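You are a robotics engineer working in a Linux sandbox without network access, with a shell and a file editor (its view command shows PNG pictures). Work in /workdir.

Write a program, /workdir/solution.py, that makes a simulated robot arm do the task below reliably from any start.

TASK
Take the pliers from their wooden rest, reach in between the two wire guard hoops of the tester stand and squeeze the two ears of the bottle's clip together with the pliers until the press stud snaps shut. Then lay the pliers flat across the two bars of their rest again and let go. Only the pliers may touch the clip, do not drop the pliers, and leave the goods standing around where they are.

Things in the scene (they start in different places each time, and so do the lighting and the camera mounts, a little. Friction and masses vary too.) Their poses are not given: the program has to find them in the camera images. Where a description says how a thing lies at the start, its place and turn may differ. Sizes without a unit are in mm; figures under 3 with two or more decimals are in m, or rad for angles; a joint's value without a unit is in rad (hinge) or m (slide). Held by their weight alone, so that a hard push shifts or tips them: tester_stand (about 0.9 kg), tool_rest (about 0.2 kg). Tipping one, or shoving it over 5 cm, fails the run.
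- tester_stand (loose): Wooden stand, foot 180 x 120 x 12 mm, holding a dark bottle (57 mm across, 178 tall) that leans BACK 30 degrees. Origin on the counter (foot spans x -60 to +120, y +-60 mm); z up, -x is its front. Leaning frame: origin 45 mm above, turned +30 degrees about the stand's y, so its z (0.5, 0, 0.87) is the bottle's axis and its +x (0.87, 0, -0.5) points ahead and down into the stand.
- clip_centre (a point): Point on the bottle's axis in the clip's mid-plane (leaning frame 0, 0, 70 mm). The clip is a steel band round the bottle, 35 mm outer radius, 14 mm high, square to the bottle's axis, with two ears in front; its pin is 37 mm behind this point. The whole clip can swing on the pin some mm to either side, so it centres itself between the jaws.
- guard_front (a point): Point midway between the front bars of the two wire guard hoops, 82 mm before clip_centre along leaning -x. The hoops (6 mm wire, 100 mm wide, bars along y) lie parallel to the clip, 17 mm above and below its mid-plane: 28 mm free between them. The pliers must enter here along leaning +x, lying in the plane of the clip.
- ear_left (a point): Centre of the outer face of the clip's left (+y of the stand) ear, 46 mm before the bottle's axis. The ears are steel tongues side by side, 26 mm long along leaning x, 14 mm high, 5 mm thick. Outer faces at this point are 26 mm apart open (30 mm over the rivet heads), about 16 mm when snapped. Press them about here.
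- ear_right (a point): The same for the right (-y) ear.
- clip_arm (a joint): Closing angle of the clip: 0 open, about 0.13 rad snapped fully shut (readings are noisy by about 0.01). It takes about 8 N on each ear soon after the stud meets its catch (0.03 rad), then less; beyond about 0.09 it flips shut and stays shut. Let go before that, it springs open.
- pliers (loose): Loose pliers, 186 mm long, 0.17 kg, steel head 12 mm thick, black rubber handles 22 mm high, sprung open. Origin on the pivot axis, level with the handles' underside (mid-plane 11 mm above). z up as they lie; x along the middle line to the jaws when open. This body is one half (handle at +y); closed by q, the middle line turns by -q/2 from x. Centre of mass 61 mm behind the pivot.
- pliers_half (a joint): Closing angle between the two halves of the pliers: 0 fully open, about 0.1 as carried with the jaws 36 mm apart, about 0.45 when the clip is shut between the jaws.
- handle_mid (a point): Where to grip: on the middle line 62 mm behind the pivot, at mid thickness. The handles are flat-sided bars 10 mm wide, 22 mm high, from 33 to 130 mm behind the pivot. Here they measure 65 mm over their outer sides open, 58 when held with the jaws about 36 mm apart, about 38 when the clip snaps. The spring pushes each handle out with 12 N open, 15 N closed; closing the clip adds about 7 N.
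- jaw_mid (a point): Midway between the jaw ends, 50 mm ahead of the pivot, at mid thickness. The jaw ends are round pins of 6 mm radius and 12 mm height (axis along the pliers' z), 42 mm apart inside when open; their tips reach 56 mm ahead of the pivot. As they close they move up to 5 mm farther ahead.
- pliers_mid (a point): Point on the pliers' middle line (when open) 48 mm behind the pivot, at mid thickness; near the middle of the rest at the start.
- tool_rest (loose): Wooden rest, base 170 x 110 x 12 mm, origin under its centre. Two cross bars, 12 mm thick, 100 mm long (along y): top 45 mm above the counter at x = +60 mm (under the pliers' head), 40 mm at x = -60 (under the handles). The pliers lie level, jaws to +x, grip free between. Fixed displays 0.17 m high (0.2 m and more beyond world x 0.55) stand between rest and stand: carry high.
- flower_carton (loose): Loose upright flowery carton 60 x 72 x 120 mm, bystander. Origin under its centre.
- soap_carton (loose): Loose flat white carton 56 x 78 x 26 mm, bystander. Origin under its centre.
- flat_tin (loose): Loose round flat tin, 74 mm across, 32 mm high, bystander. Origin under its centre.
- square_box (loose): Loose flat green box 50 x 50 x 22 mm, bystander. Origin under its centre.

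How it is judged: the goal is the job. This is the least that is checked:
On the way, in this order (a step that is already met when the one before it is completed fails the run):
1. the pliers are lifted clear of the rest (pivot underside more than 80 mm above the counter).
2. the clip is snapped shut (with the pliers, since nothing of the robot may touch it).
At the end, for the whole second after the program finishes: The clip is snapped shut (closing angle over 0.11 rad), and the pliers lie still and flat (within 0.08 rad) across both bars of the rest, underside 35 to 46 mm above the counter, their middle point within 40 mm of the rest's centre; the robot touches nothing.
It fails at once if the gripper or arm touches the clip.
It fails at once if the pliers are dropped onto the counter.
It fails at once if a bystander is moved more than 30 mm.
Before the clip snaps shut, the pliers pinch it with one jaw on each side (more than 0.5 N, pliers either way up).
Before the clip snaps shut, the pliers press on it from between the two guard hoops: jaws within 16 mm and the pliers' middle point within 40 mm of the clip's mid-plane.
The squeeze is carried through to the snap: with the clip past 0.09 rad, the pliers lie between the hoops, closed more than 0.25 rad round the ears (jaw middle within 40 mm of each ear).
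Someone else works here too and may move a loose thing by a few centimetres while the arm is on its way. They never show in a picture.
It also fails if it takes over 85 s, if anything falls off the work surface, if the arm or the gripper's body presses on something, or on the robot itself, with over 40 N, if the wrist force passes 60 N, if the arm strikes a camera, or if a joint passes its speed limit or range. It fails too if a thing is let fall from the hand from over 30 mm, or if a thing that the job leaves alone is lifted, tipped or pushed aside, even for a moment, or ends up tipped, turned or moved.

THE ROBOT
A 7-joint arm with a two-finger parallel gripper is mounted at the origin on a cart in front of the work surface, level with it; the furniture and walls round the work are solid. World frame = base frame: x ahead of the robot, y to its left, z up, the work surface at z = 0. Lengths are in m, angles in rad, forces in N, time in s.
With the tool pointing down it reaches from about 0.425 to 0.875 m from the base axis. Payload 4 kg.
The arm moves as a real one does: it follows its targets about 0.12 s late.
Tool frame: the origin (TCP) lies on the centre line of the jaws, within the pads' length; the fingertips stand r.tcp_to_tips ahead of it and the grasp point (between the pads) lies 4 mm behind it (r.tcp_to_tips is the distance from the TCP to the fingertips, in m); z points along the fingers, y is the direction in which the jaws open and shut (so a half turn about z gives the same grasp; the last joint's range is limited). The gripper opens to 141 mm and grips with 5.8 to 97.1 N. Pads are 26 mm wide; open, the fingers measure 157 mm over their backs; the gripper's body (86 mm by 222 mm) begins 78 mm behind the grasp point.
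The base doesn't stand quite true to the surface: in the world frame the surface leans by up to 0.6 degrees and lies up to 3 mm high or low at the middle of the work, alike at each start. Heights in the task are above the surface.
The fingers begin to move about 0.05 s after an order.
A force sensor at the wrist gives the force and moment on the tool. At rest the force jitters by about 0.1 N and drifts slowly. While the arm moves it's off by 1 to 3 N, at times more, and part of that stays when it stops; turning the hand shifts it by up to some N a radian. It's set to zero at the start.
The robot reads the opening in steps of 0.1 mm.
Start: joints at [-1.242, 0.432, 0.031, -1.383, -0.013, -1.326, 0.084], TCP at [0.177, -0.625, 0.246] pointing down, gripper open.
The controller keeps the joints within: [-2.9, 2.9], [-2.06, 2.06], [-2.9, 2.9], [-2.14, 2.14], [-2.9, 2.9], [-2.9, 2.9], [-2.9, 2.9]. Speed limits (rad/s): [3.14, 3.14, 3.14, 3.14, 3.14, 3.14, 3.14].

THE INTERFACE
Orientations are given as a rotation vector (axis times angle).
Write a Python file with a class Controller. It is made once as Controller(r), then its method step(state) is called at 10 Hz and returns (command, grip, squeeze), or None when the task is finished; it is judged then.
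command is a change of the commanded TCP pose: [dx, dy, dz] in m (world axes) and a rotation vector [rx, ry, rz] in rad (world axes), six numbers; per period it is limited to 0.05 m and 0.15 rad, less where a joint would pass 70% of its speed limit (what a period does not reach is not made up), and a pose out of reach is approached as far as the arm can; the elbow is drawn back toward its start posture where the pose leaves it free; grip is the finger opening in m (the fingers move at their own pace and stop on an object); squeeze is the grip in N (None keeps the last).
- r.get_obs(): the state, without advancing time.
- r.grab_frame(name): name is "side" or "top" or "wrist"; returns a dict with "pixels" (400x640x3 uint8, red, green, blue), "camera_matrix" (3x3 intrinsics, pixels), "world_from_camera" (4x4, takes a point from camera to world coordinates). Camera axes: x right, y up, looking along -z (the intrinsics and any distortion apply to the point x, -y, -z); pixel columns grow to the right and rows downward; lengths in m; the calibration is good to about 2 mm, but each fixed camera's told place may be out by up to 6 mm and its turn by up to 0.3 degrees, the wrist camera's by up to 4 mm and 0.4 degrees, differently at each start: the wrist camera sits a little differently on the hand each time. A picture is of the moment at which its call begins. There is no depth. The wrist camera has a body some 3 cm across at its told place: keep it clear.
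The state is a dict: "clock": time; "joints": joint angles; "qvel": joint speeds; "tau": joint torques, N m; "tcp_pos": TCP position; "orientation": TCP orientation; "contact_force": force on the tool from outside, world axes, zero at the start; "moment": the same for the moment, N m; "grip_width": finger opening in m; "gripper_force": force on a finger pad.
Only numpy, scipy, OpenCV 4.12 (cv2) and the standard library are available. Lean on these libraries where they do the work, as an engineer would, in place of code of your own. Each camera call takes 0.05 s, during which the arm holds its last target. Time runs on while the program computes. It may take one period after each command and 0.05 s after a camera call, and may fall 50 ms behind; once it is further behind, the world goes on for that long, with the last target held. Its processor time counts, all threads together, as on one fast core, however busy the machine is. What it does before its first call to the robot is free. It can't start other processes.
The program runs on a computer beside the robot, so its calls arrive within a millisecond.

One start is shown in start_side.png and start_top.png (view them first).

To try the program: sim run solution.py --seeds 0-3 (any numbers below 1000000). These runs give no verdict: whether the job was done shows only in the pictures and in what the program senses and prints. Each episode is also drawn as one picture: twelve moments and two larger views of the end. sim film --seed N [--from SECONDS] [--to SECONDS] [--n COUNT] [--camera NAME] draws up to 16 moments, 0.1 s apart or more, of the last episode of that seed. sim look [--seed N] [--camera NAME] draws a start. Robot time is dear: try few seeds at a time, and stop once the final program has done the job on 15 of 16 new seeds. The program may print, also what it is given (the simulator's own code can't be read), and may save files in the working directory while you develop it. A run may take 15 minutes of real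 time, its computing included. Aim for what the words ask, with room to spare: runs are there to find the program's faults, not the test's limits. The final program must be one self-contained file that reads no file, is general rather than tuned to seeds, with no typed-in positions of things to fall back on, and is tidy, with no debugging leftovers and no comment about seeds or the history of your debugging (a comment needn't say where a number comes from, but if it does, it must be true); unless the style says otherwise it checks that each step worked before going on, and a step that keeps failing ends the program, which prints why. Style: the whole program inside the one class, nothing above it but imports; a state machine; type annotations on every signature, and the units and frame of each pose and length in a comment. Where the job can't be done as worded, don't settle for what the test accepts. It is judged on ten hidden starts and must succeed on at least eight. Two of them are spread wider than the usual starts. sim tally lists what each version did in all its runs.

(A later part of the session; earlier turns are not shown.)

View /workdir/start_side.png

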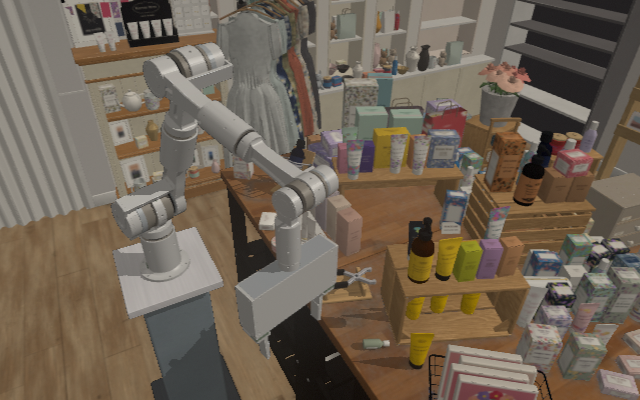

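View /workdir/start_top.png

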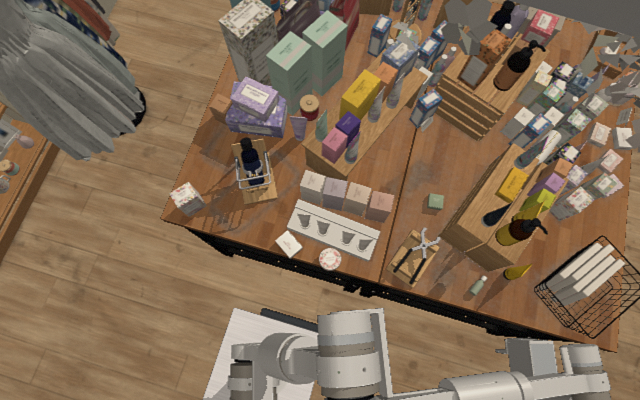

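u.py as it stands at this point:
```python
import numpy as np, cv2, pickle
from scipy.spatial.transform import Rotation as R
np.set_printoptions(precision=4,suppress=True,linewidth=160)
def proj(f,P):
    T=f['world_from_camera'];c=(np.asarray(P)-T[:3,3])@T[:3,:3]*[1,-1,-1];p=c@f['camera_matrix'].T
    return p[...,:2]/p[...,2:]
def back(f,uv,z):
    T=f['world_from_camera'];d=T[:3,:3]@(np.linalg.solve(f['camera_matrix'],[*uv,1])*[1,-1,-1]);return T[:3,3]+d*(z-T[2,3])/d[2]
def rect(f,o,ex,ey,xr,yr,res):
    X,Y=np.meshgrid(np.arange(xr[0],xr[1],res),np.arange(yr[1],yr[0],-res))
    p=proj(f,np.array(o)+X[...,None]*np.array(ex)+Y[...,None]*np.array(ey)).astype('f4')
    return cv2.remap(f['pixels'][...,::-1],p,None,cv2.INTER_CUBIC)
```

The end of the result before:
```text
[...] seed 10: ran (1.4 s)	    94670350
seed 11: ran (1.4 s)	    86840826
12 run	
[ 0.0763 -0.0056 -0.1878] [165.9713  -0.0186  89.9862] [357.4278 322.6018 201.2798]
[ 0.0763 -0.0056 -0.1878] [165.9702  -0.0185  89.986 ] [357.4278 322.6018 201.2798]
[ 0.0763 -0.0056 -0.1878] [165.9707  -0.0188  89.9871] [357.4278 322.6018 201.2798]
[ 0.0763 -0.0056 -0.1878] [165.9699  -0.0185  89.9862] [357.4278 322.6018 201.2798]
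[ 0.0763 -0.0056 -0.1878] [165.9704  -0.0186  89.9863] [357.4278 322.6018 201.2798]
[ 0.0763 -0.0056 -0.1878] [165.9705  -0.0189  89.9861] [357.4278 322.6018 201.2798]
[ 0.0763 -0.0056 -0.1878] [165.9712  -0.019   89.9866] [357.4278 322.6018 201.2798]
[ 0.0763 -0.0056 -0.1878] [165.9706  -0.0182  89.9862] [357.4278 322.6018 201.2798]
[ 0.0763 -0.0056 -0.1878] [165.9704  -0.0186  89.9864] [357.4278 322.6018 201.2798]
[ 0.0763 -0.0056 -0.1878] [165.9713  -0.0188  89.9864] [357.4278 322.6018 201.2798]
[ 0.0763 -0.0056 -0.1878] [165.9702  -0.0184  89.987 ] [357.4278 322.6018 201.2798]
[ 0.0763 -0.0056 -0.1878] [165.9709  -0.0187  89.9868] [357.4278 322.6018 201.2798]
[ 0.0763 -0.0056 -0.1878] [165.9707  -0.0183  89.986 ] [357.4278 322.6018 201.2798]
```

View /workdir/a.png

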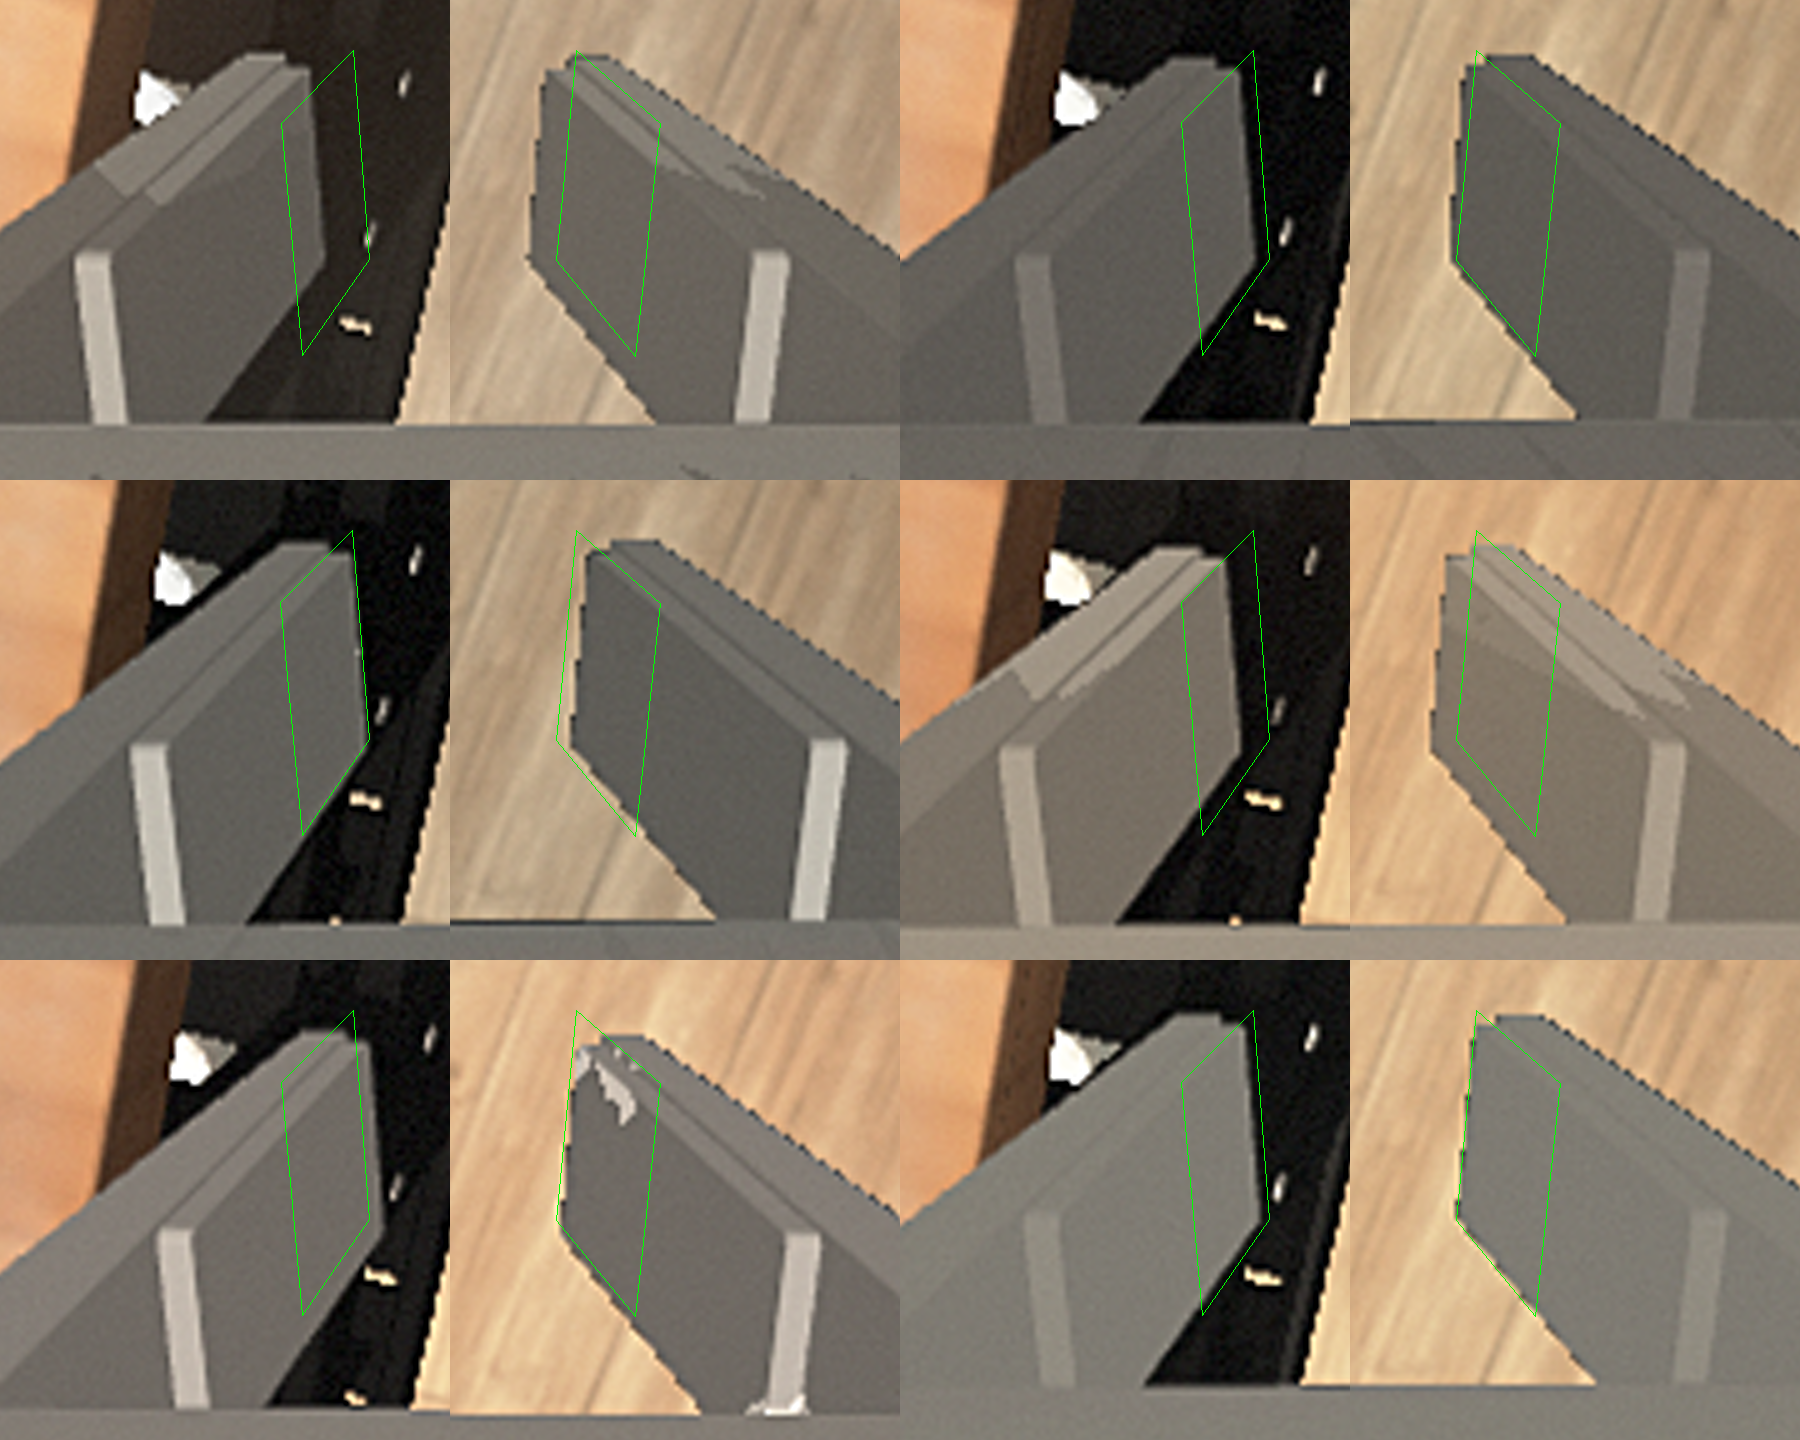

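```bash
cd /workdir; cat > vision.txt <<'E'
    # ---------------------------------------------------------------- shapes
    # A shape is a list of convex parts, each an (n, 3) array of corners in m
    # in the thing's own frame. The builders below take their figures in mm.

    @staticmethod
    def box(x: tuple, y: tuple, z: tuple) -> np.ndarray:
        """Box spanning the three ranges (mm)."""
        return np.array(list(itertools.product(x, y, z))) / 1000

    @staticmethod
    def drum(x: float, y: float, radius: float, z: tuple) -> np.ndarray:
        """Cylinder along z at x, y (all mm)."""
        turns = np.linspace(0, 2 * np.pi, 16, endpoint=False)
        return np.array([(x + radius * np.cos(a), y + radius * np.sin(a), h)
                         for a in turns for h in z]) / 1000

    @staticmethod
    def rods(path: list, z: float, width: float, height: float) -> list:
        """Rods of oval section along an x, y polyline at height z (all mm)."""
        turns = np.linspace(0, 2 * np.pi, 12, endpoint=False)
        parts = []
        for a, b in itertools.pairwise(np.array(path, float)):
            across = np.array([a[1] - b[1], b[0] - a[0]]) / np.linalg.norm(b - a)
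            parts.append(np.array([(*(end + across * width / 2 * np.cos(t)), z + height / 2 * np.sin(t))
                                   for end in (a, b) for t in turns]) / 1000)
        return parts

    def pliers_shape(self, closing: float) -> list:
        """The pliers closed by `closing` (rad), in the pliers frame."""
        parts = [self.drum(0, 0, 11.5, (-6, 6))]
        for side in (1, -1):
            half = (self.rods([(-130, 31 * side), (-33, 26 * side)], 0, 10, 22)
                    + self.rods([(-33, 26 * side), (0, 0), (36, -27 * side)], 0, 11, 12)
                    + self.rods([(36, -27 * side), (50, -27 * side)], 0, 10, 12)
                    + [self.drum(50, -27 * side, 6, (-6, 6))])
            parts += [self.apply(self.pose(yaw=side * closing / 2), part) for part in half]
        return parts

    def hoops_shape(self) -> list:
        """The two guard hoops, in the clip frame."""
        path = [(36, 50), (-74, 50), (-82, 42), (-82, -42), (-74, -50), (36, -50)]
        return self.rods(path, 17, 6, 6) + self.rods(path, -17, 6, 6)

    def bottle_shape(self) -> list:
        """The bottle and its cap, in the clip frame."""
        return [self.drum(0, 0, 28.5, (-70, 50)), self.drum(0, 0, 17, (50, 108))]

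    def ears_shape(self, closing: float) -> list:
        """The clip's ears at a closing angle (rad), in the clip frame."""
        pin = self.pose(x=0.037)
        return [self.apply(pin @ self.pose(yaw=side * closing / 2) @ np.linalg.inv(pin),
                           self.box((-59, -33), (8 * side, 13 * side), (-7, 7))) for side in (1, -1)]

    def rest_shape(self) -> list:
        """The rest's base and bars, in the rest frame."""
        return [self.box((-85, 85), (-55, 55), (0, 12)),
                self.box((54, 66), (-50, 50), (12, 45)),
                self.box((-66, -54), (-50, 50), (12, 40))]

    def fingers_shape(self, inner: float, outer: float, half_width: float) -> list:
        """Both fingers, from `inner` to `outer` behind the pad faces (all mm), in the tool frame."""
        face = 500 * self.obs["grip_width"]
        return [self.box((-half_width, half_width), (side * (face + inner), side * (face + outer)),
                         (-70, 1000 * self.robot.tcp_to_tips)) for side in (1, -1)]

    # ---------------------------------------------------------------- vision

    def grab(self, camera: str) -> SimpleNamespace:
        """Take a picture and reduce it to two colour maps that ignore shadows.

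        Both maps rise by about 1 from the background to the thing sought: `grey`
        from wood to steel or rubber, `pale` from the counter to the rest's wood.
        """
        self.obs = self.robot.get_obs()
        frame = self.robot.grab_frame(camera)
        tool = self.tool()
        world_from_camera = np.array(frame["world_from_camera"], float)
        if camera == "wrist":
            world_from_camera[:3, 3] += tool[:3, :3] @ self.camera_shift
        smooth = cv2.GaussianBlur(frame["pixels"].astype(np.float32), (0, 0), 0.5)
        red, green, blue = cv2.split(np.log(smooth + 4))
        view = SimpleNamespace(
            tool=tool,
            matrix=frame["camera_matrix"] @ np.diag([1, -1, -1]) @ np.linalg.inv(world_from_camera)[:3],
            maps={"grey": (blue - red) / 0.5,
                  "pale": cv2.GaussianBlur(green - (red + blue) / 2, (0, 0), 0.8) / 0.05},
            hidden=np.zeros(red.shape, np.uint8))
        if camera == "wrist":
            self.hide(view, [self.box((-43, 43), (-111, 111), (-110, -80))], tool)
        return view

    def wrist_view(self) -> SimpleNamespace:
        """A wrist picture with the fingers, and the pliers if held, masked out."""
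        view = self.grab("wrist")
        self.hide(view, self.fingers_shape(-1, 16, 15), view.tool)
        if self.held is not None:
            self.hide(view, self.pliers_shape(self.closing()), view.tool @ self.held)
        return view

    def hide(self, view: SimpleNamespace, shape: list, pose: np.ndarray) -> None:
        """Mask out of a view the pixels that a shape at a world pose covers."""
        view.hidden |= cv2.dilate(self.silhouette(view, shape, pose), np.ones((5, 5), np.uint8))

    @staticmethod
    def project(view: SimpleNamespace, pose: np.ndarray, points: np.ndarray) -> np.ndarray:
        """Pixels (column, row) of points (m) of a thing at a world pose."""
        matrix = view.matrix @ pose
        image = points @ matrix[:, :3].T + matrix[:, 3]
        return image[..., :2] / image[..., 2:]

    @staticmethod
    def sample(image: np.ndarray, pixels: np.ndarray, outside: float = 0) -> np.ndarray:
        """Values of an image at an (a, b, 2) array of pixels."""
        return cv2.remap(image, pixels.astype(np.float32), None, cv2.INTER_LINEAR, borderValue=outside)

    def silhouette(self, view: SimpleNamespace, shape: list, pose: np.ndarray) -> np.ndarray:
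        """Mask of a shape at a world pose."""
        mask = np.zeros_like(view.hidden)
        for part in shape:
            corners = np.round(16 * self.project(view, pose, part)).astype(np.int32)
            cv2.fillConvexPoly(mask, cv2.convexHull(corners), 255, shift=4)
        return mask

    def outline(self, view: SimpleNamespace, shape: list, pose: np.ndarray) -> tuple:
        """Points (m, thing's frame) on the outline of a shape, and their outward normals in the image."""
        points, normals = [], []
        for part in shape:
            pixels = self.project(view, pose, part)
            ring = cv2.convexHull(pixels.astype(np.float32), returnPoints=False).ravel()
            ring = np.append(ring, ring[0])
            sides = np.diff(pixels[ring], axis=0)
            lengths = np.linalg.norm(sides, axis=1) + 1e-9
            ends = np.cumsum(lengths)
            stations = np.arange(0, ends[-1], 3.0)  # px
            side = np.searchsorted(ends, stations)
            left = ((ends[side] - stations) / lengths[side])[:, None]
            points.append(left * part[ring[side]] + (1 - left) * part[ring[side + 1]])
            normals.append(sides[side, ::-1] * (1, -1) / lengths[side, None])
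        points, normals = np.vstack(points), np.vstack(normals)
        beyond = self.project(view, pose, points) + 2.5 * normals
        free = self.sample(self.silhouette(view, shape, pose), beyond[None])[0] < 64
        return points[free], normals[free]

    def match(self, view: SimpleNamespace, colour: str, shape: list, pose: np.ndarray,
              shifts: np.ndarray, count: int) -> np.ndarray:
        """Mean contrast across `count` outline points, for each shift (m, world) of a world pose."""
        points, normals = self.outline(view, shape, pose)
        picked = np.linspace(0, len(points) - 1, count).astype(int)
        base = self.apply(pose, points[picked]) @ view.matrix[:, :3].T + view.matrix[:, 3]
        image = (shifts @ view.matrix[:, :3].T).astype(np.float32)[:, None] + base.astype(np.float32)
        pixels = image[..., :2] / image[..., 2:]
        focal = np.linalg.norm(np.cross(view.matrix[0, :3], view.matrix[2, :3]))
        scale = (normals[picked] * focal / base[:, 2:]).astype(np.float32)  # px per m along each normal
        values = np.where(view.hidden, np.float32("nan"), view.maps[colour])
        contrast = (self.sample(values, pixels - 0.003 * scale, np.nan)
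                    - self.sample(values, pixels + 0.004 * scale, np.nan))
        seen = np.isfinite(contrast)
        return np.clip(contrast, -0.7, 0.7).sum(axis=1, where=seen) / np.maximum(seen.sum(axis=1), count / 2)

    def search(self, view: SimpleNamespace, colour: str, shape: list, guess: np.ndarray,
               reach: tuple, turn: float) -> np.ndarray:
        """World pose matching best within `reach` (m, world x and y) and `turn` (rad, yaw) of a guess."""
        xs, ys = (np.arange(-r, r + 1e-6, 0.004) for r in reach)
        grid = np.array(list(itertools.product(xs, ys, [0])))
        best_score, best = -np.inf, guess
        for yaw in np.arange(-turn, turn + 1e-6, 0.06):
            pose = self.nudge(guess, (0, 0, 0, 0, 0, yaw))
            rough = np.concatenate([self.match(view, colour, shape, pose, grid[i:i + 20000], 24)
                                    for i in range(0, len(grid), 20000)])
            shifts = grid[np.argsort(rough)[-150:]]
            scores = self.match(view, colour, shape, pose, shifts, 200)
            if scores.max() > best_score:
                best_score, best = scores.max(), self.nudge(pose, (*shifts[scores.argmax()], 0, 0, 0))
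        return best

    def edges(self, view: SimpleNamespace, colour: str, shape: list, pose: np.ndarray, span: float) -> tuple:
        """Pair a shape's outline with image edges up to `span` px away.

        Gives the paired points (m, thing's frame), their normals, the edge pixels,
        and the number of outline points that were in plain sight.
        """
        points, normals = self.outline(view, shape, pose)
        offsets = np.arange(-span - 1.5, span + 1.6, 0.25)
        lines = self.project(view, pose, points)[:, None] + offsets[:, None] * normals[:, None]
        seen = self.sample(view.hidden, lines, 255).max(axis=1) == 0
        fall = -12 * gaussian_filter1d(self.sample(view.maps[colour], lines), 3, order=1, mode="nearest")
        peak = (fall * (1 - 0.3 * np.abs(offsets) / span)).argmax(axis=1)
        rows = np.flatnonzero(seen & (fall.max(axis=1) > 0.3) & (np.abs(offsets[peak]) <= span))
        return points[rows], normals[rows], lines[rows, peak[rows]], int(seen.sum())

    def refine(self, view: SimpleNamespace, colour: str, shape: list, guess: np.ndarray,
               doubt: tuple, span: float = 5) -> tuple:
        """Fit a shape's outline to image edges, starting `span` px around a guessed world pose.

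        `doubt` is how far the guess may be out (3 x m, 3 x rad, world axes). Gives the
        world pose and the share of the visible outline that lies on an edge.
        """
        def misfit(change: np.ndarray) -> np.ndarray:
            gaps = self.project(view, self.nudge(guess, change * doubt), points) - pixels
            return np.append((gaps * normals).sum(axis=1), change)

        change = np.zeros(6)
        for width in (span, 0.6 * span, 2):
            points, normals, pixels, seen = self.edges(view, colour, shape, self.nudge(guess, change * doubt), width)
            if len(points) < 20:
                return guess, 0.0
            change = least_squares(misfit, change, loss="soft_l1", f_scale=0.7, ftol=1e-4, max_nfev=15).x
        return self.nudge(guess, change * doubt), np.sum(np.abs(misfit(change)[:-6]) < 1.5) / seen

    # ---------------------------------------------------------------- geometry

    @staticmethod
    def pose(x: float = 0, y: float = 0, z: float = 0,
             yaw: float = 0, pitch: float = 0, roll: float = 0) -> np.ndarray:
        """Pose from a position (m) and turns (rad) about z, the new y and the new x."""
        pose = np.eye(4)
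        pose[:3, :3] = Rotation.from_euler("ZYX", (yaw, pitch, roll)).as_matrix()
        pose[:3, 3] = x, y, z
        return pose

    @staticmethod
    def apply(pose: np.ndarray, points: np.ndarray) -> np.ndarray:
        """Points (m) taken from a pose's own frame to its parent frame."""
        return points @ pose[:3, :3].T + pose[:3, 3]

    @staticmethod
    def nudge(pose: np.ndarray, change: Sequence[float]) -> np.ndarray:
        """A pose shifted (3 x m) and turned about its origin (3 x rad), both in parent axes."""
        moved = pose.copy()
        moved[:3, 3] += change[:3]
        moved[:3, :3] = Rotation.from_rotvec(change[3:]).as_matrix() @ pose[:3, :3]
        return moved

    @staticmethod
    def difference(start: np.ndarray, end: np.ndarray) -> np.ndarray:
        """The change (3 x m, 3 x rad, parent axes) that nudges `start` to `end`."""
        return np.append(end[:3, 3] - start[:3, 3],
                         Rotation.from_matrix(end[:3, :3] @ start[:3, :3].T).as_rotvec())

    @staticmethod
    def yaw(pose: np.ndarray) -> float:
        """Heading (rad, about the parent's z) of a pose's x axis."""
        return float(np.arctan2(pose[1, 0], pose[0, 0]))

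    def tool(self) -> np.ndarray:
        """Measured world pose of the TCP."""
        return self.nudge(np.eye(4), (*self.obs["tcp_pos"], *self.obs["orientation"]))
E
cat > head.txt <<'E'
import itertools
from collections.abc import Generator, Sequence
from types import SimpleNamespace
from typing import Any

import cv2
import numpy as np
from scipy.ndimage import gaussian_filter1d
from scipy.optimize import least_squares
from scipy.spatial.transform import Rotation


class Controller:
E
cat head.txt vision.txt > v.py
cat > off.py <<'E'
from u import *
import time,glob,os
if os.path.exists('solution.py'): from solution import Controller
else: from v import Controller
class Rb:
    tcp_to_tips=.008
    def get_obs(s): return s.st
    def grab_frame(s,n): return s.F[n]
c=Controller.__new__(Controller);c.robot=Rb();c.camera_shift=np.zeros(3);c.held=None
def use(e): c.robot.st,c.robot.F=e; c.obs=e[0]
def ps(T): return np.r_[T[:3,3]*1000,R.from_matrix(T[:3,:3]).as_euler('ZYX',degrees=True)].round(2)
def draw(img,v,sh,T,k=3):
    a=cv2.resize(img[...,::-1],None,fx=k,fy=k,interpolation=cv2.INTER_CUBIC) if img.shape[0]==400 else img
    for p in c.project(v,T,c.outline(v,sh,T)[0]): cv2.circle(a,tuple(((p+.5)*k-.5).round().astype(int).tolist()),1,(0,255,0),-1)
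    return a
E
cat > t1.py <<'E'
from off import *
I=[]
for n in sorted(glob.glob('d/s_*'))[:12]:
    e=pickle.load(open(n,'rb'));use(e);v=c.grab('top');t=time.process_time();a=e[1]['top']['pixels']
    for sh,g in((c.pliers_shape(0),c.pose(.58,-.3,.051)),(c.hoops_shape()+c.bottle_shape(),c.pose(.58,.3,.1056,pitch=np.pi/6))):
        T=c.search(v,'grey',sh,g,(.2,.3),.9);T,q=c.refine(v,'grey',sh,T,(.01,.01,1e-4,1e-4,1e-4,.1),2.5)
        print(ps(T)[[0,1,3]],round(q,2),c.match(v,'grey',sh,T,np.zeros((1,3)),200),end=' ');a=draw(a,v,sh,T,2)
    print(time.process_time()-t);I.append(a[200:620,320:960])
cv2.imwrite('a.png',np.vstack([np.hstack(I[i:i+3]) for i in range(0,12,3)]))
L=pickle.load(open('d/p1.pkl','rb'));I=[]
for i,e in enumerate(L):
    use(e);v=c.wrist_view();a=e[1]['wrist']['pixels']
    for col,sh,g in ([('grey',c.pliers_shape(0),c.pose(.55,-.34,.051,-.1)),('pale',c.rest_shape(),c.pose(.5,-.34,0,-.1))] if i<3 else [('grey',c.hoops_shape(),c.pose(.615,.31,.1056,.2,np.pi/6))]):
        t=time.process_time();T=c.search(v,col,sh,g,(.06,.06),.3);t1=time.process_time()
        if i>=3:c.hide(v,c.bottle_shape(),T)
        T,q=c.refine(v,col,sh,T,(.01,.01,.005,.003,.003,.1));print(i,ps(T),round(q,2),t1-t,time.process_time()-t1)
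        a=draw(a,v,sh+(c.bottle_shape()+c.ears_shape(0) if i>=3 else []),T)
        if i<3:c.hide(v,sh,T)
    v=c.grab('wrist');c.hide(v,c.fingers_shape(8,30,16),v.tool)
    I.append(a[:900,660:1340])
cv2.imwrite('b.png',np.vstack([np.hstack([I[i] for i in r]) for r in ((1,2,3),(4,7,9))]))
E
python3 t1.py
```

View /workdir/a.png

View /workdir/b.png

```text
[ 519.56 -366.62   -5.42] 0.96 [0.5515] [584.42 185.27  10.73] 0.92 [0.5757] 1.107201323
[ 509.57 -381.8    -5.49] 0.93 [0.6369] [638.33 220.09   2.85] 0.87 [0.5856] 1.0437603319999997
[ 546.15 -372.78  -17.75] 0.96 [0.5406] [569.62 315.52  13.34] 0.91 [0.5407] 0.9996927629999997
[ 508.39 -385.66  -18.45] 0.94 [0.6375] [581.73 359.39  11.12] 0.88 [0.5964] 1.04503084
[ 500.4  -359.08  -27.33] 0.99 [0.6576] [604.   297.99   3.38] 0.91 [0.6203] 0.9848188020000004
[ 514.01 -381.89  -13.24] 0.96 [0.6576] [633.39 191.69  28.8 ] 0.94 [0.6187] 0.9033634429999999
[ 492.54 -387.82  -32.93] 0.98 [0.6154] [599.08 336.85   6.01] 0.9 [0.6215] 0.9631623549999997
[ 551.99 -337.9   -13.17] 0.98 [0.6634] [611.42 306.72  11.15] 0.91 [0.6066] 0.9838904449999992
[ 512.26 -385.4    -8.77] 0.97 [0.6481] [593.92 302.91  27.97] 0.87 [0.603] 0.9804497879999996
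[ 555.35 -390.49  -11.89] 0.99 [0.6537] [597.01 291.24  38.65] 0.94 [0.643] 0.9945866529999989
[ 542.67 -390.98  -22.18] 0.98 [0.6222] [567.16 192.57   8.86] 0.96 [0.6307] 0.9975330580000001
[ 501.72 -346.58   -3.8 ] 0.95 [0.6326] [549.21 297.81  15.56] 0.94 [0.6434] 1.0315376690000004
0 [ 543.48 -333.52   62.4   -12.76    0.02    0.  ] 0.94 0.032640952999999584 0.008607233000001102
0 [ 495.34 -333.43   -2.79   -8.25   -0.     -0.01] 0.97 0.025069169000000002 0.005671092000000044
1 [ 544.07 -335.01   60.72  -12.77    0.04   -0.01] 0.97 0.031685962000000956 0.008813392999998726
1 [ 495.93 -335.15   -3.18   -8.29   -0.01   -0.  ] 0.98 0.024646059000000164 0.006742672999999755
2 [ 544.4  -335.82   58.74  -12.87    0.09   -0.  ] 0.94 0.033256583000000006 0.008542513000000085
2 [ 496.07 -336.05   -2.83   -8.06    0.01   -0.03] 0.92 0.02445471900000129 0.006444661999999823
3 [603.08 307.5  107.51  12.17  30.06   0.06] 0.9 0.031033712000001046 0.00858216299999981
4 [603.44 307.35 107.28  12.21  30.1    0.16] 0.89 0.030447431999998997 0.008852672999999811
5 [603.31 307.22 106.9   12.1   31.19   0.31] 0.99 0.03159706200000123 0.009925163000000126
6 [603.53 307.01 106.21  12.1   31.74   0.39] 0.94 0.03209647199999921 0.01097624400000008
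7 [604.32 306.91 106.04  12.08  30.95   0.24] 0.9 0.03228674199999837 0.01237448500000049
8 [606.8  308.06 115.51  12.05  29.83   0.01] 0.99 0.03256849299999942 0.013407345000000959
9 [603.43 307.63 106.52  12.21  30.27   0.02] 0.93 0.031117301999998404 0.010853234000000711
```

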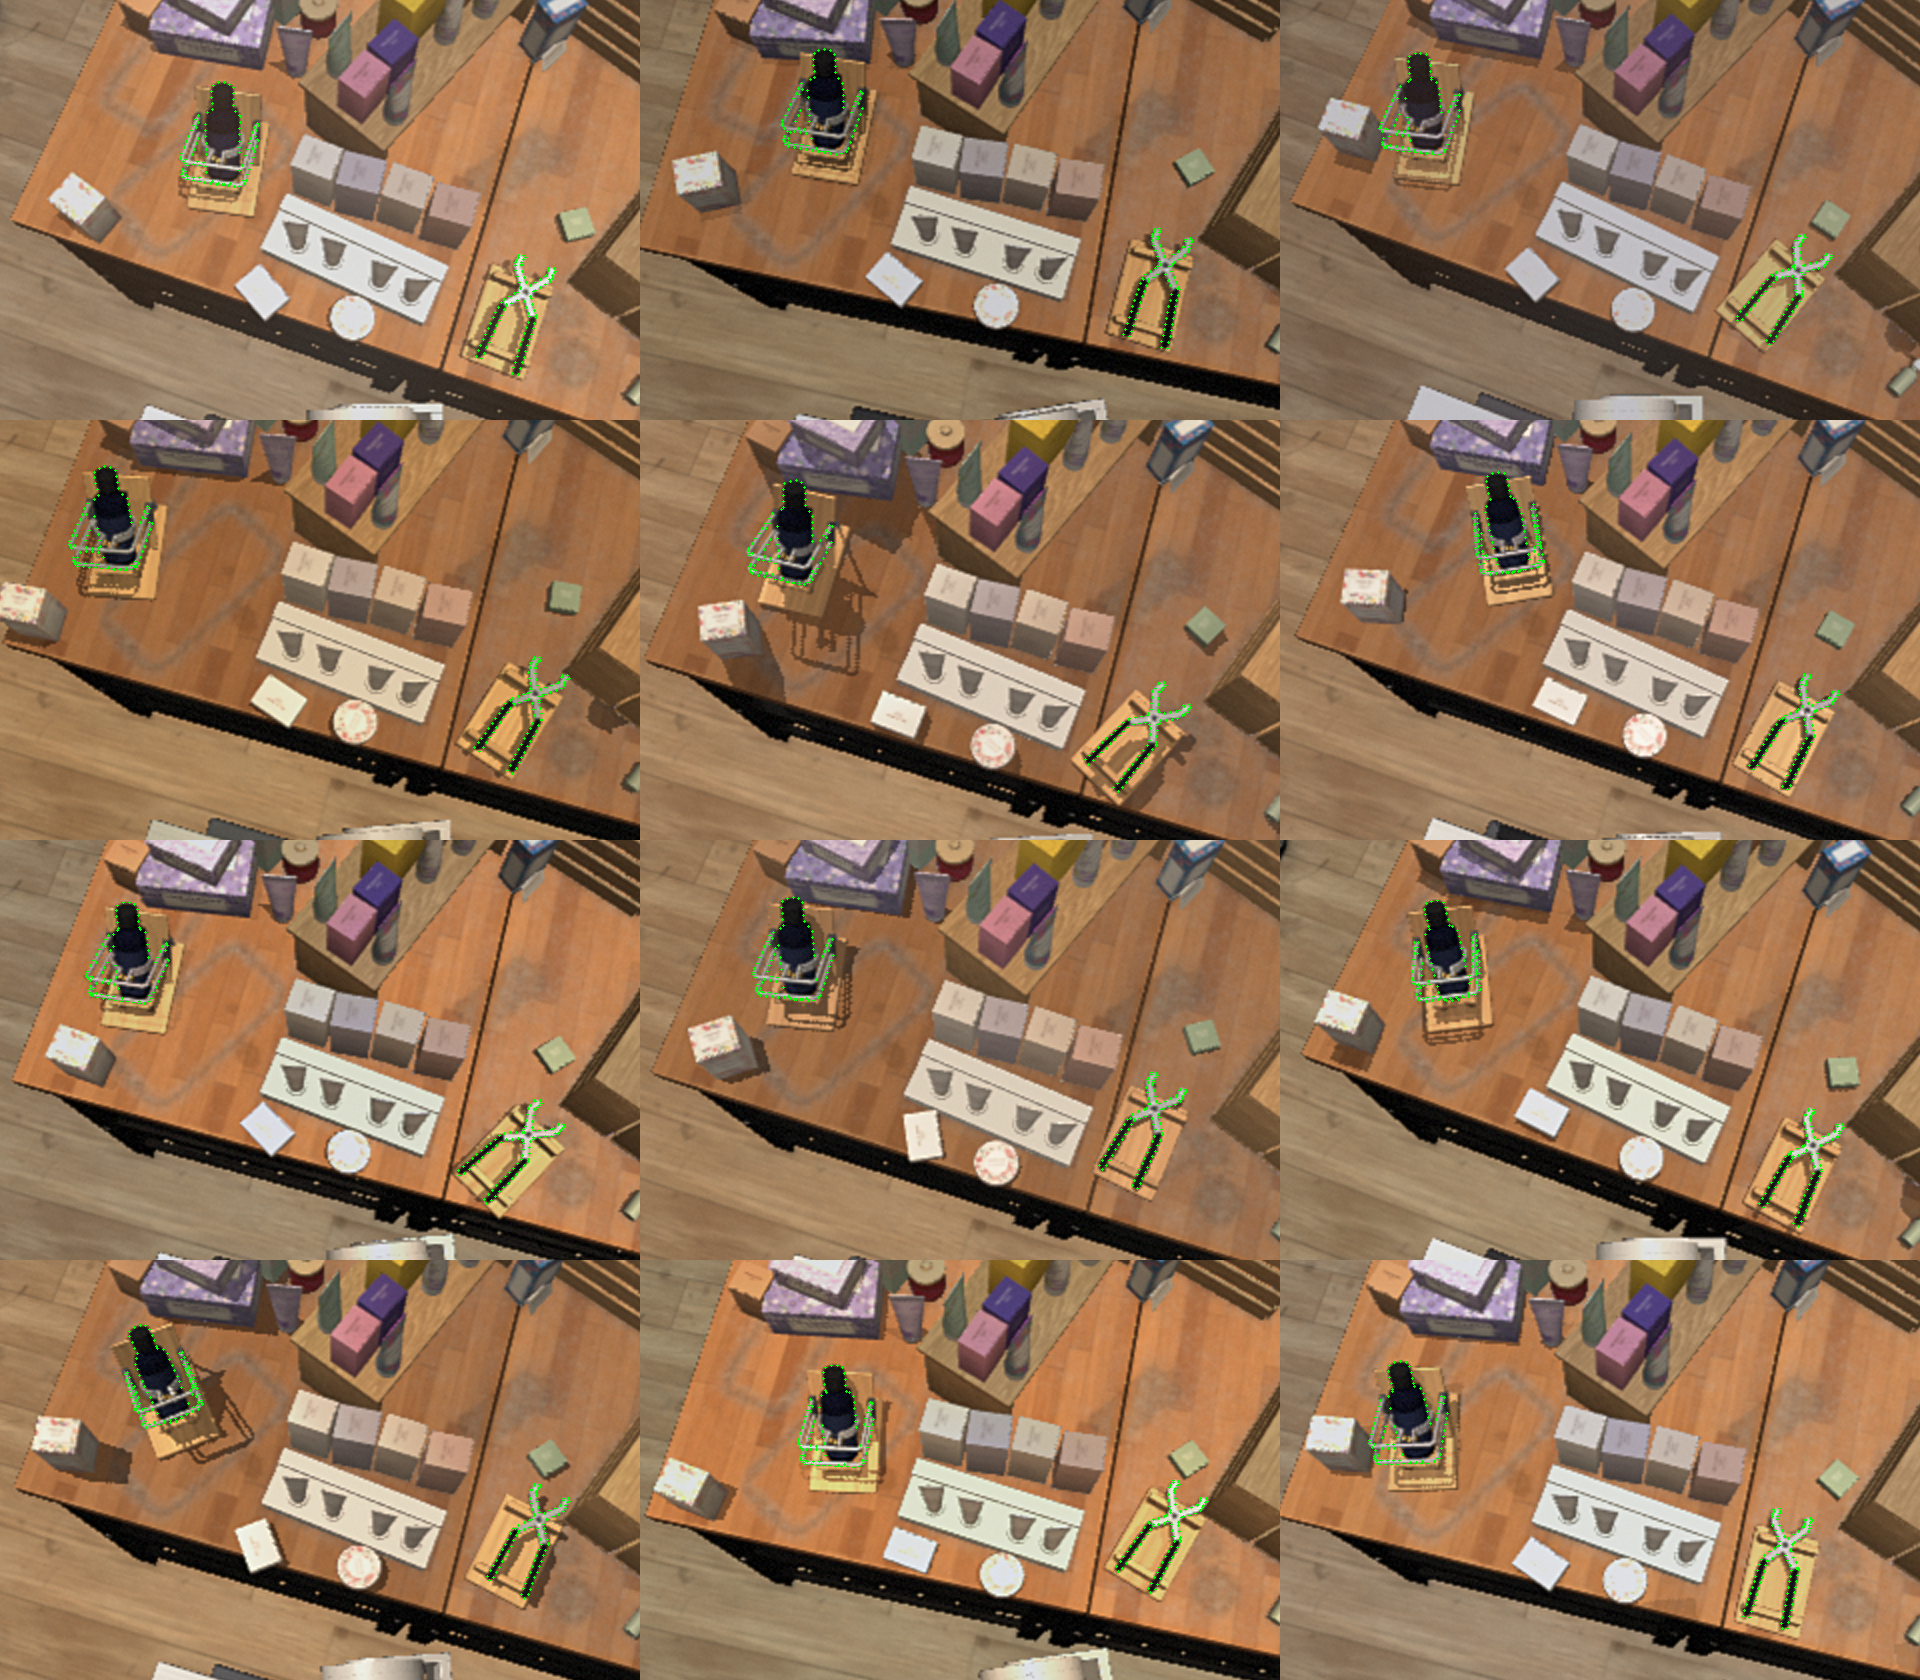

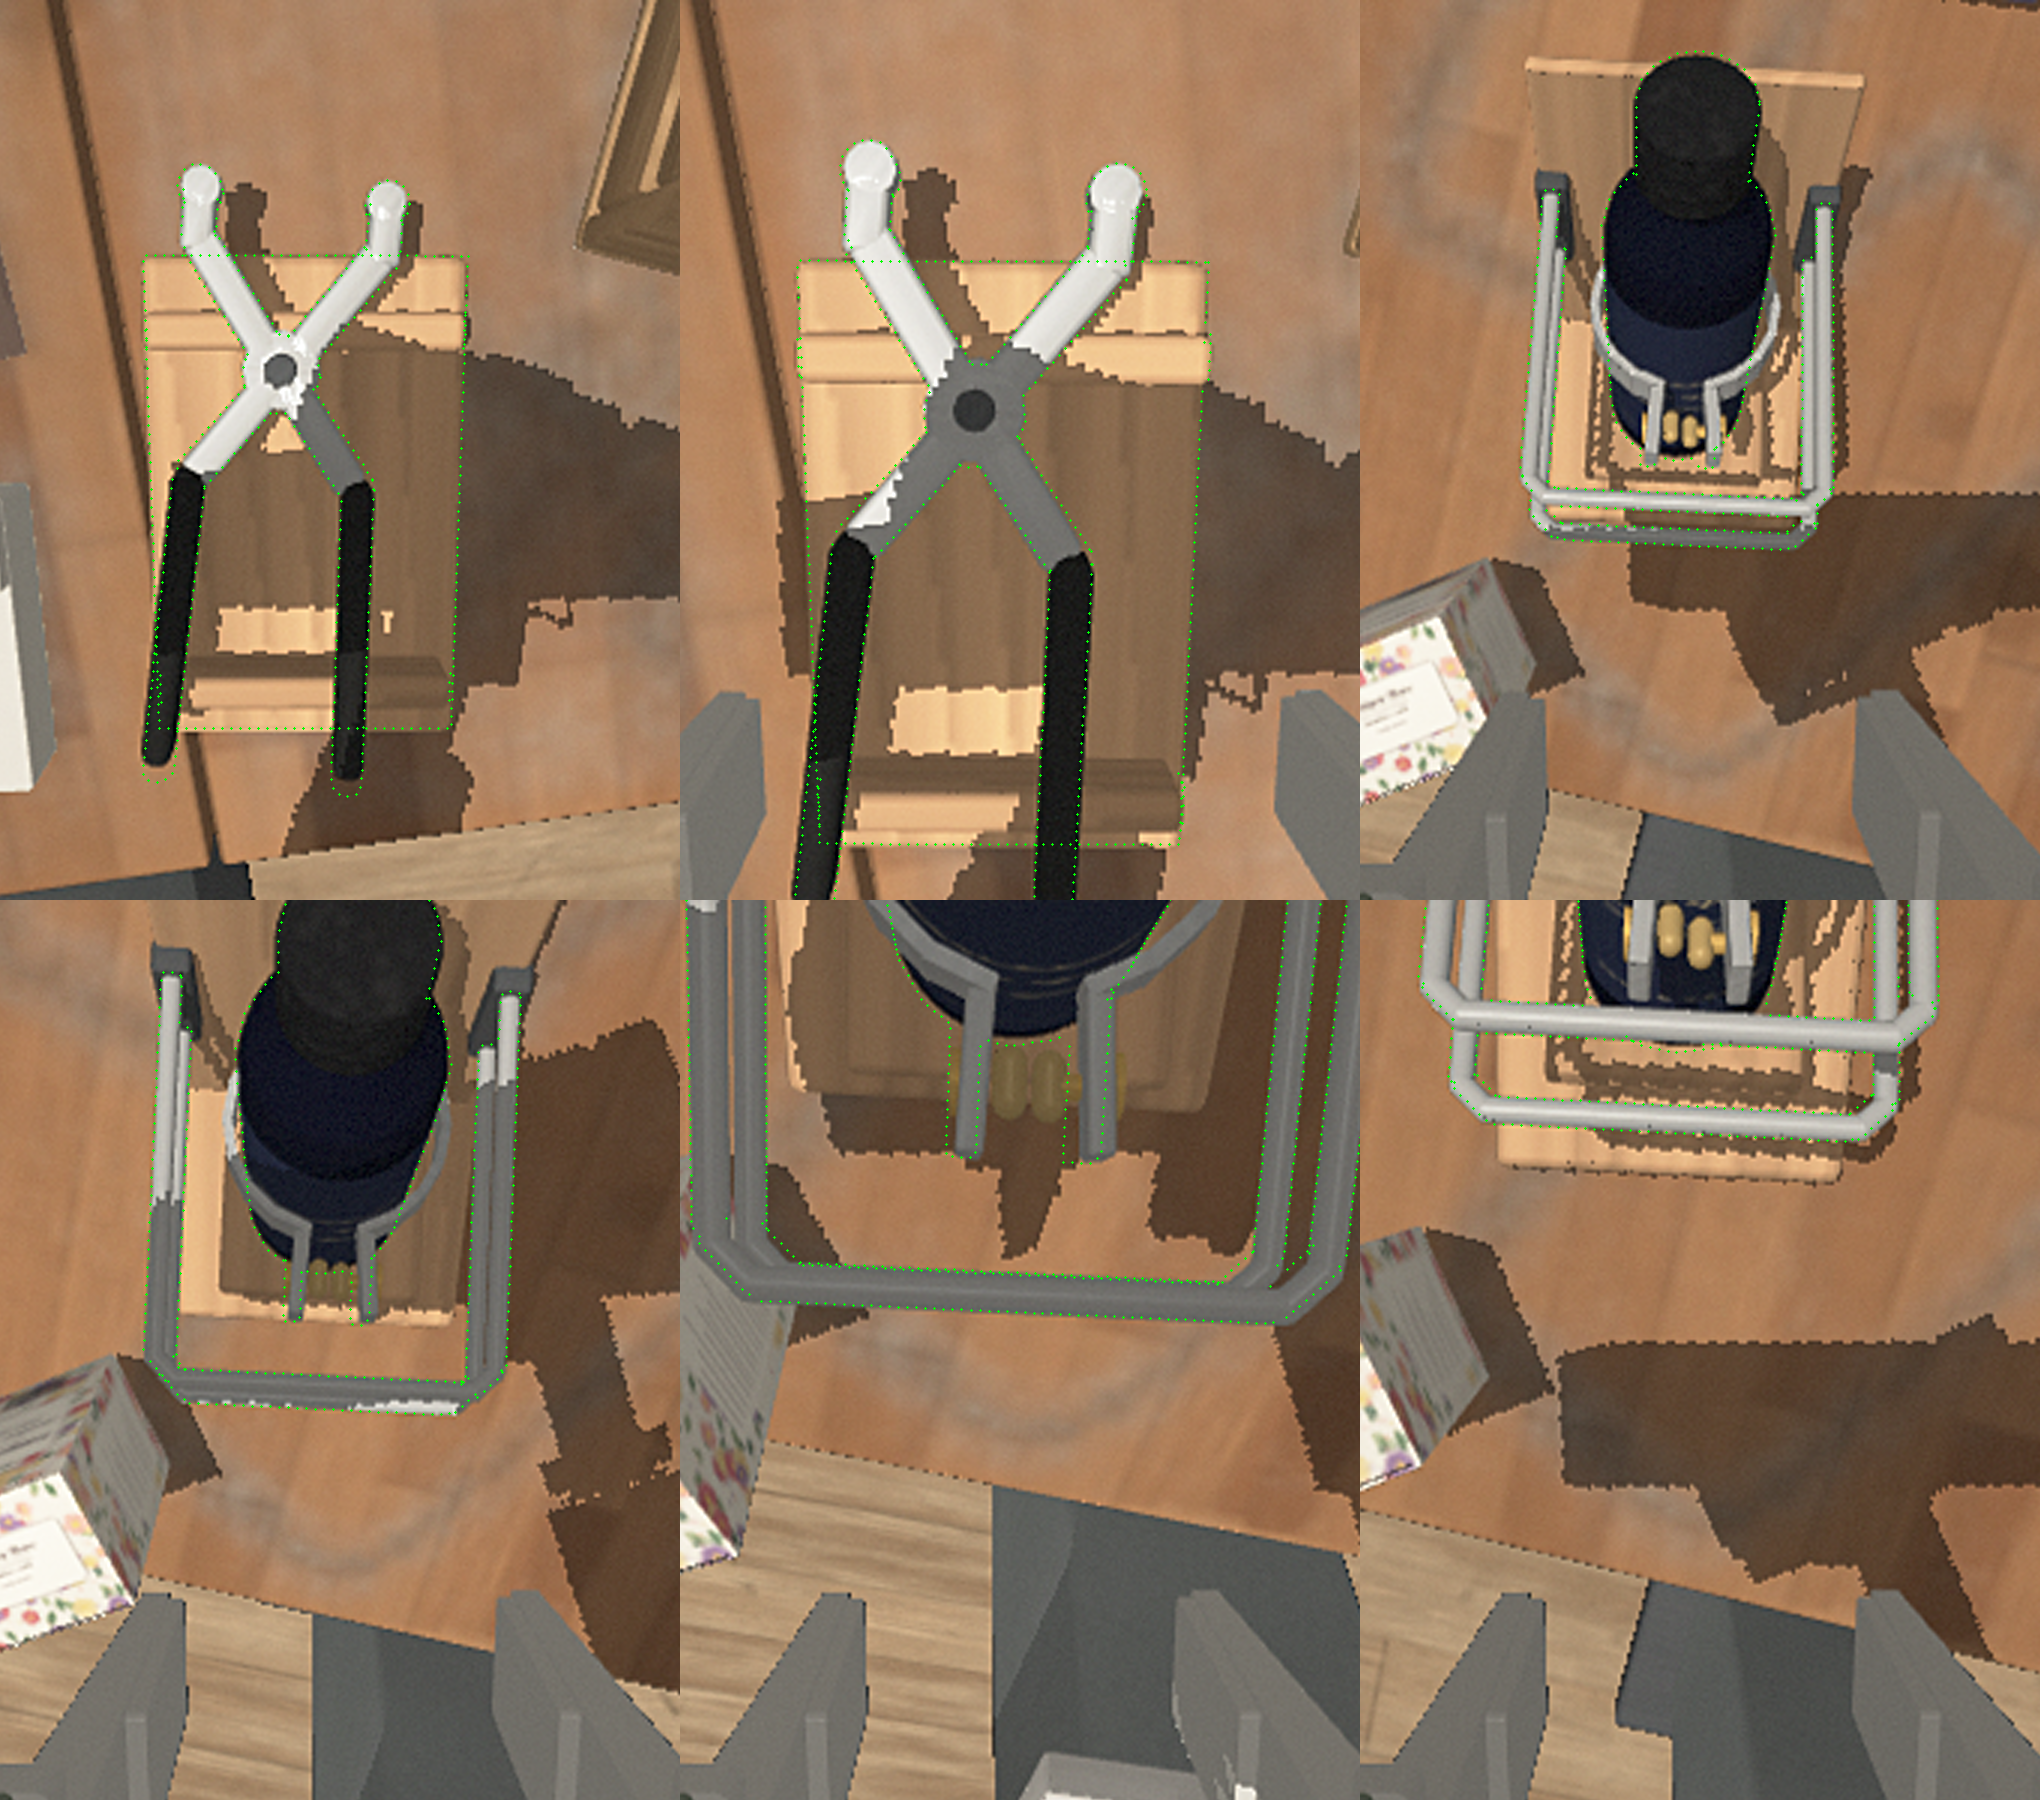

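```bash
cd /workdir; cat > t2.py <<'E'
from off import *
from scipy.optimize import least_squares
L=pickle.load(open('d/p1.pkl','rb'))
for q in (0,-.01,-.02,-.03):
  for e in L[:3]:
    use(e);v=c.wrist_view();sh=c.pliers_shape(q)
    T,s=c.refine(v,'grey',sh,c.pose(.544,-.335,.053,-.223),(.01,.01,.02,.003,.003,.1))
    p,n,px,_=c.edges(v,'grey',sh,T,3);r=((px-c.project(v,T,p))*n).sum(1)
    print(q,ps(T),s,np.abs(r).mean())
  if q in(-.01,-.02):
    for x0,x1 in((-132,-129),(-125,-95),(-95,-65),(-65,-38),(-28,-14),(14,30),(38,45),(47,53),(54,57)):
      o=[]
      for sy in(1,-1):
        for sn in (-1,1):
          m=(p[:,0]*1e3>x0)&(p[:,0]*1e3<x1)&(p[:,1]*sy>0)&(n[:,0]*sn>0);o.append(r[m].mean()*.7 if m.any() else np.nan)
      print(x0,x1,np.round(o,2))
for i in (0,1,2,3,4,7,9):
    use(L[i]);v=c.grab('wrist');c.hide(v,[c.box((10,16),(s*500*c.obs['grip_width'],s*130),(-70,8)) for s in (1,-1)],v.tool)
    T,s=c.refine(v,'grey',c.fingers_shape(0,8,13),v.tool,(.005,.005,.005,1e-4,1e-4,1e-4),10)
    print(c.obs['grip_width'],ps(np.linalg.inv(v.tool)@T),s)
E
python3 t2.py
```

```text
0 [ 543.38 -333.56   63.26  -12.77    0.02   -0.  ] 0.9324894514767933 0.37662337651689054
0 [ 544.05 -335.03   60.64  -12.78    0.04   -0.01] 0.9670781893004116 0.38124999992301656
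0 [ 544.39 -335.82   58.81  -12.87    0.1    -0.  ] 0.9448818897637795 0.5429999998952585
-0.01 [ 544.1  -333.39   55.34  -12.75   -0.02   -0.  ] 0.9307359307359307 0.42349137913808865
-0.01 [ 544.15 -335.01   58.39  -12.75    0.01   -0.01] 0.9666666666666667 0.44190871360408
-0.01 [ 544.44 -335.85   57.61  -12.85    0.11   -0.  ] 0.9302325581395349 0.6512096773001128
-132 -129 [nan nan nan nan]
-125 -95 [nan nan nan nan]
-95 -65 [nan nan nan nan]
-65 -38 [0.24 0.1  0.02 0.17]
-28 -14 [-0.82  0.59  0.7  -0.89]
14 30 [-0.42  0.26  0.26 -0.4 ]
38 45 [0.39 0.35 0.45 0.35]
47 53 [-0.82  0.31  0.42 -0.83]
54 57 [-0.09  0.47  0.61 -0.17]
-0.02 [ 544.43 -333.29   50.06  -12.78   -0.04   -0.  ] 0.9646017699115044 0.3934977577173779
-0.02 [ 544.16 -334.95   55.36  -12.74    0.     -0.01] 0.9662447257383966 0.502100840201966
-0.02 [ 544.47 -335.86   56.07  -12.84    0.07   -0.  ] 0.8605577689243028 0.8142570279681978
-132 -129 [nan nan nan nan]
-125 -95 [nan nan nan nan]
-95 -65 [nan nan nan nan]
-65 -38 [0.21 0.25 0.17 0.1 ]
-28 -14 [-0.97  0.79  0.94 -1.07]
14 30 [-0.45  0.35  0.31 -0.42]
38 45 [0.39 0.44 0.48 0.35]
47 53 [-0.87  0.42  0.59 -0.63]
54 57 [0.17 0.93 0.87 0.17]
-0.03 [ 544.39 -333.12   46.8   -12.79   -0.04   -0.01] 0.9466666666666667 0.4495515693947981
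-0.03 [ 544.16 -334.91   52.84  -12.75   -0.02   -0.01] 0.9079497907949791 0.60819327710822
-0.03 [ 544.62 -335.86   54.08  -12.82    0.06   -0.  ] 0.7871485943775101 0.917346938627344
0.139995 [ 0. -0.  0. -0.  0. -0.] 0.0
0.139995 [ 0.  0. -0. -0.  0. -0.] 0.0
0.100035 [ 0.  0.  0.  0.  0. -0.] 0.0
0.05994 [-0. -0. -0. -0.  0. -0.] 0.0
0.05994 [ 0. -0.  0.  0.  0. -0.] 0.0
0.05994 [ 0. -0.  0. -0.  0.  0.] 0.0
0.05994 [0. 0. 0. 0. 0. 0.] 0.0
```

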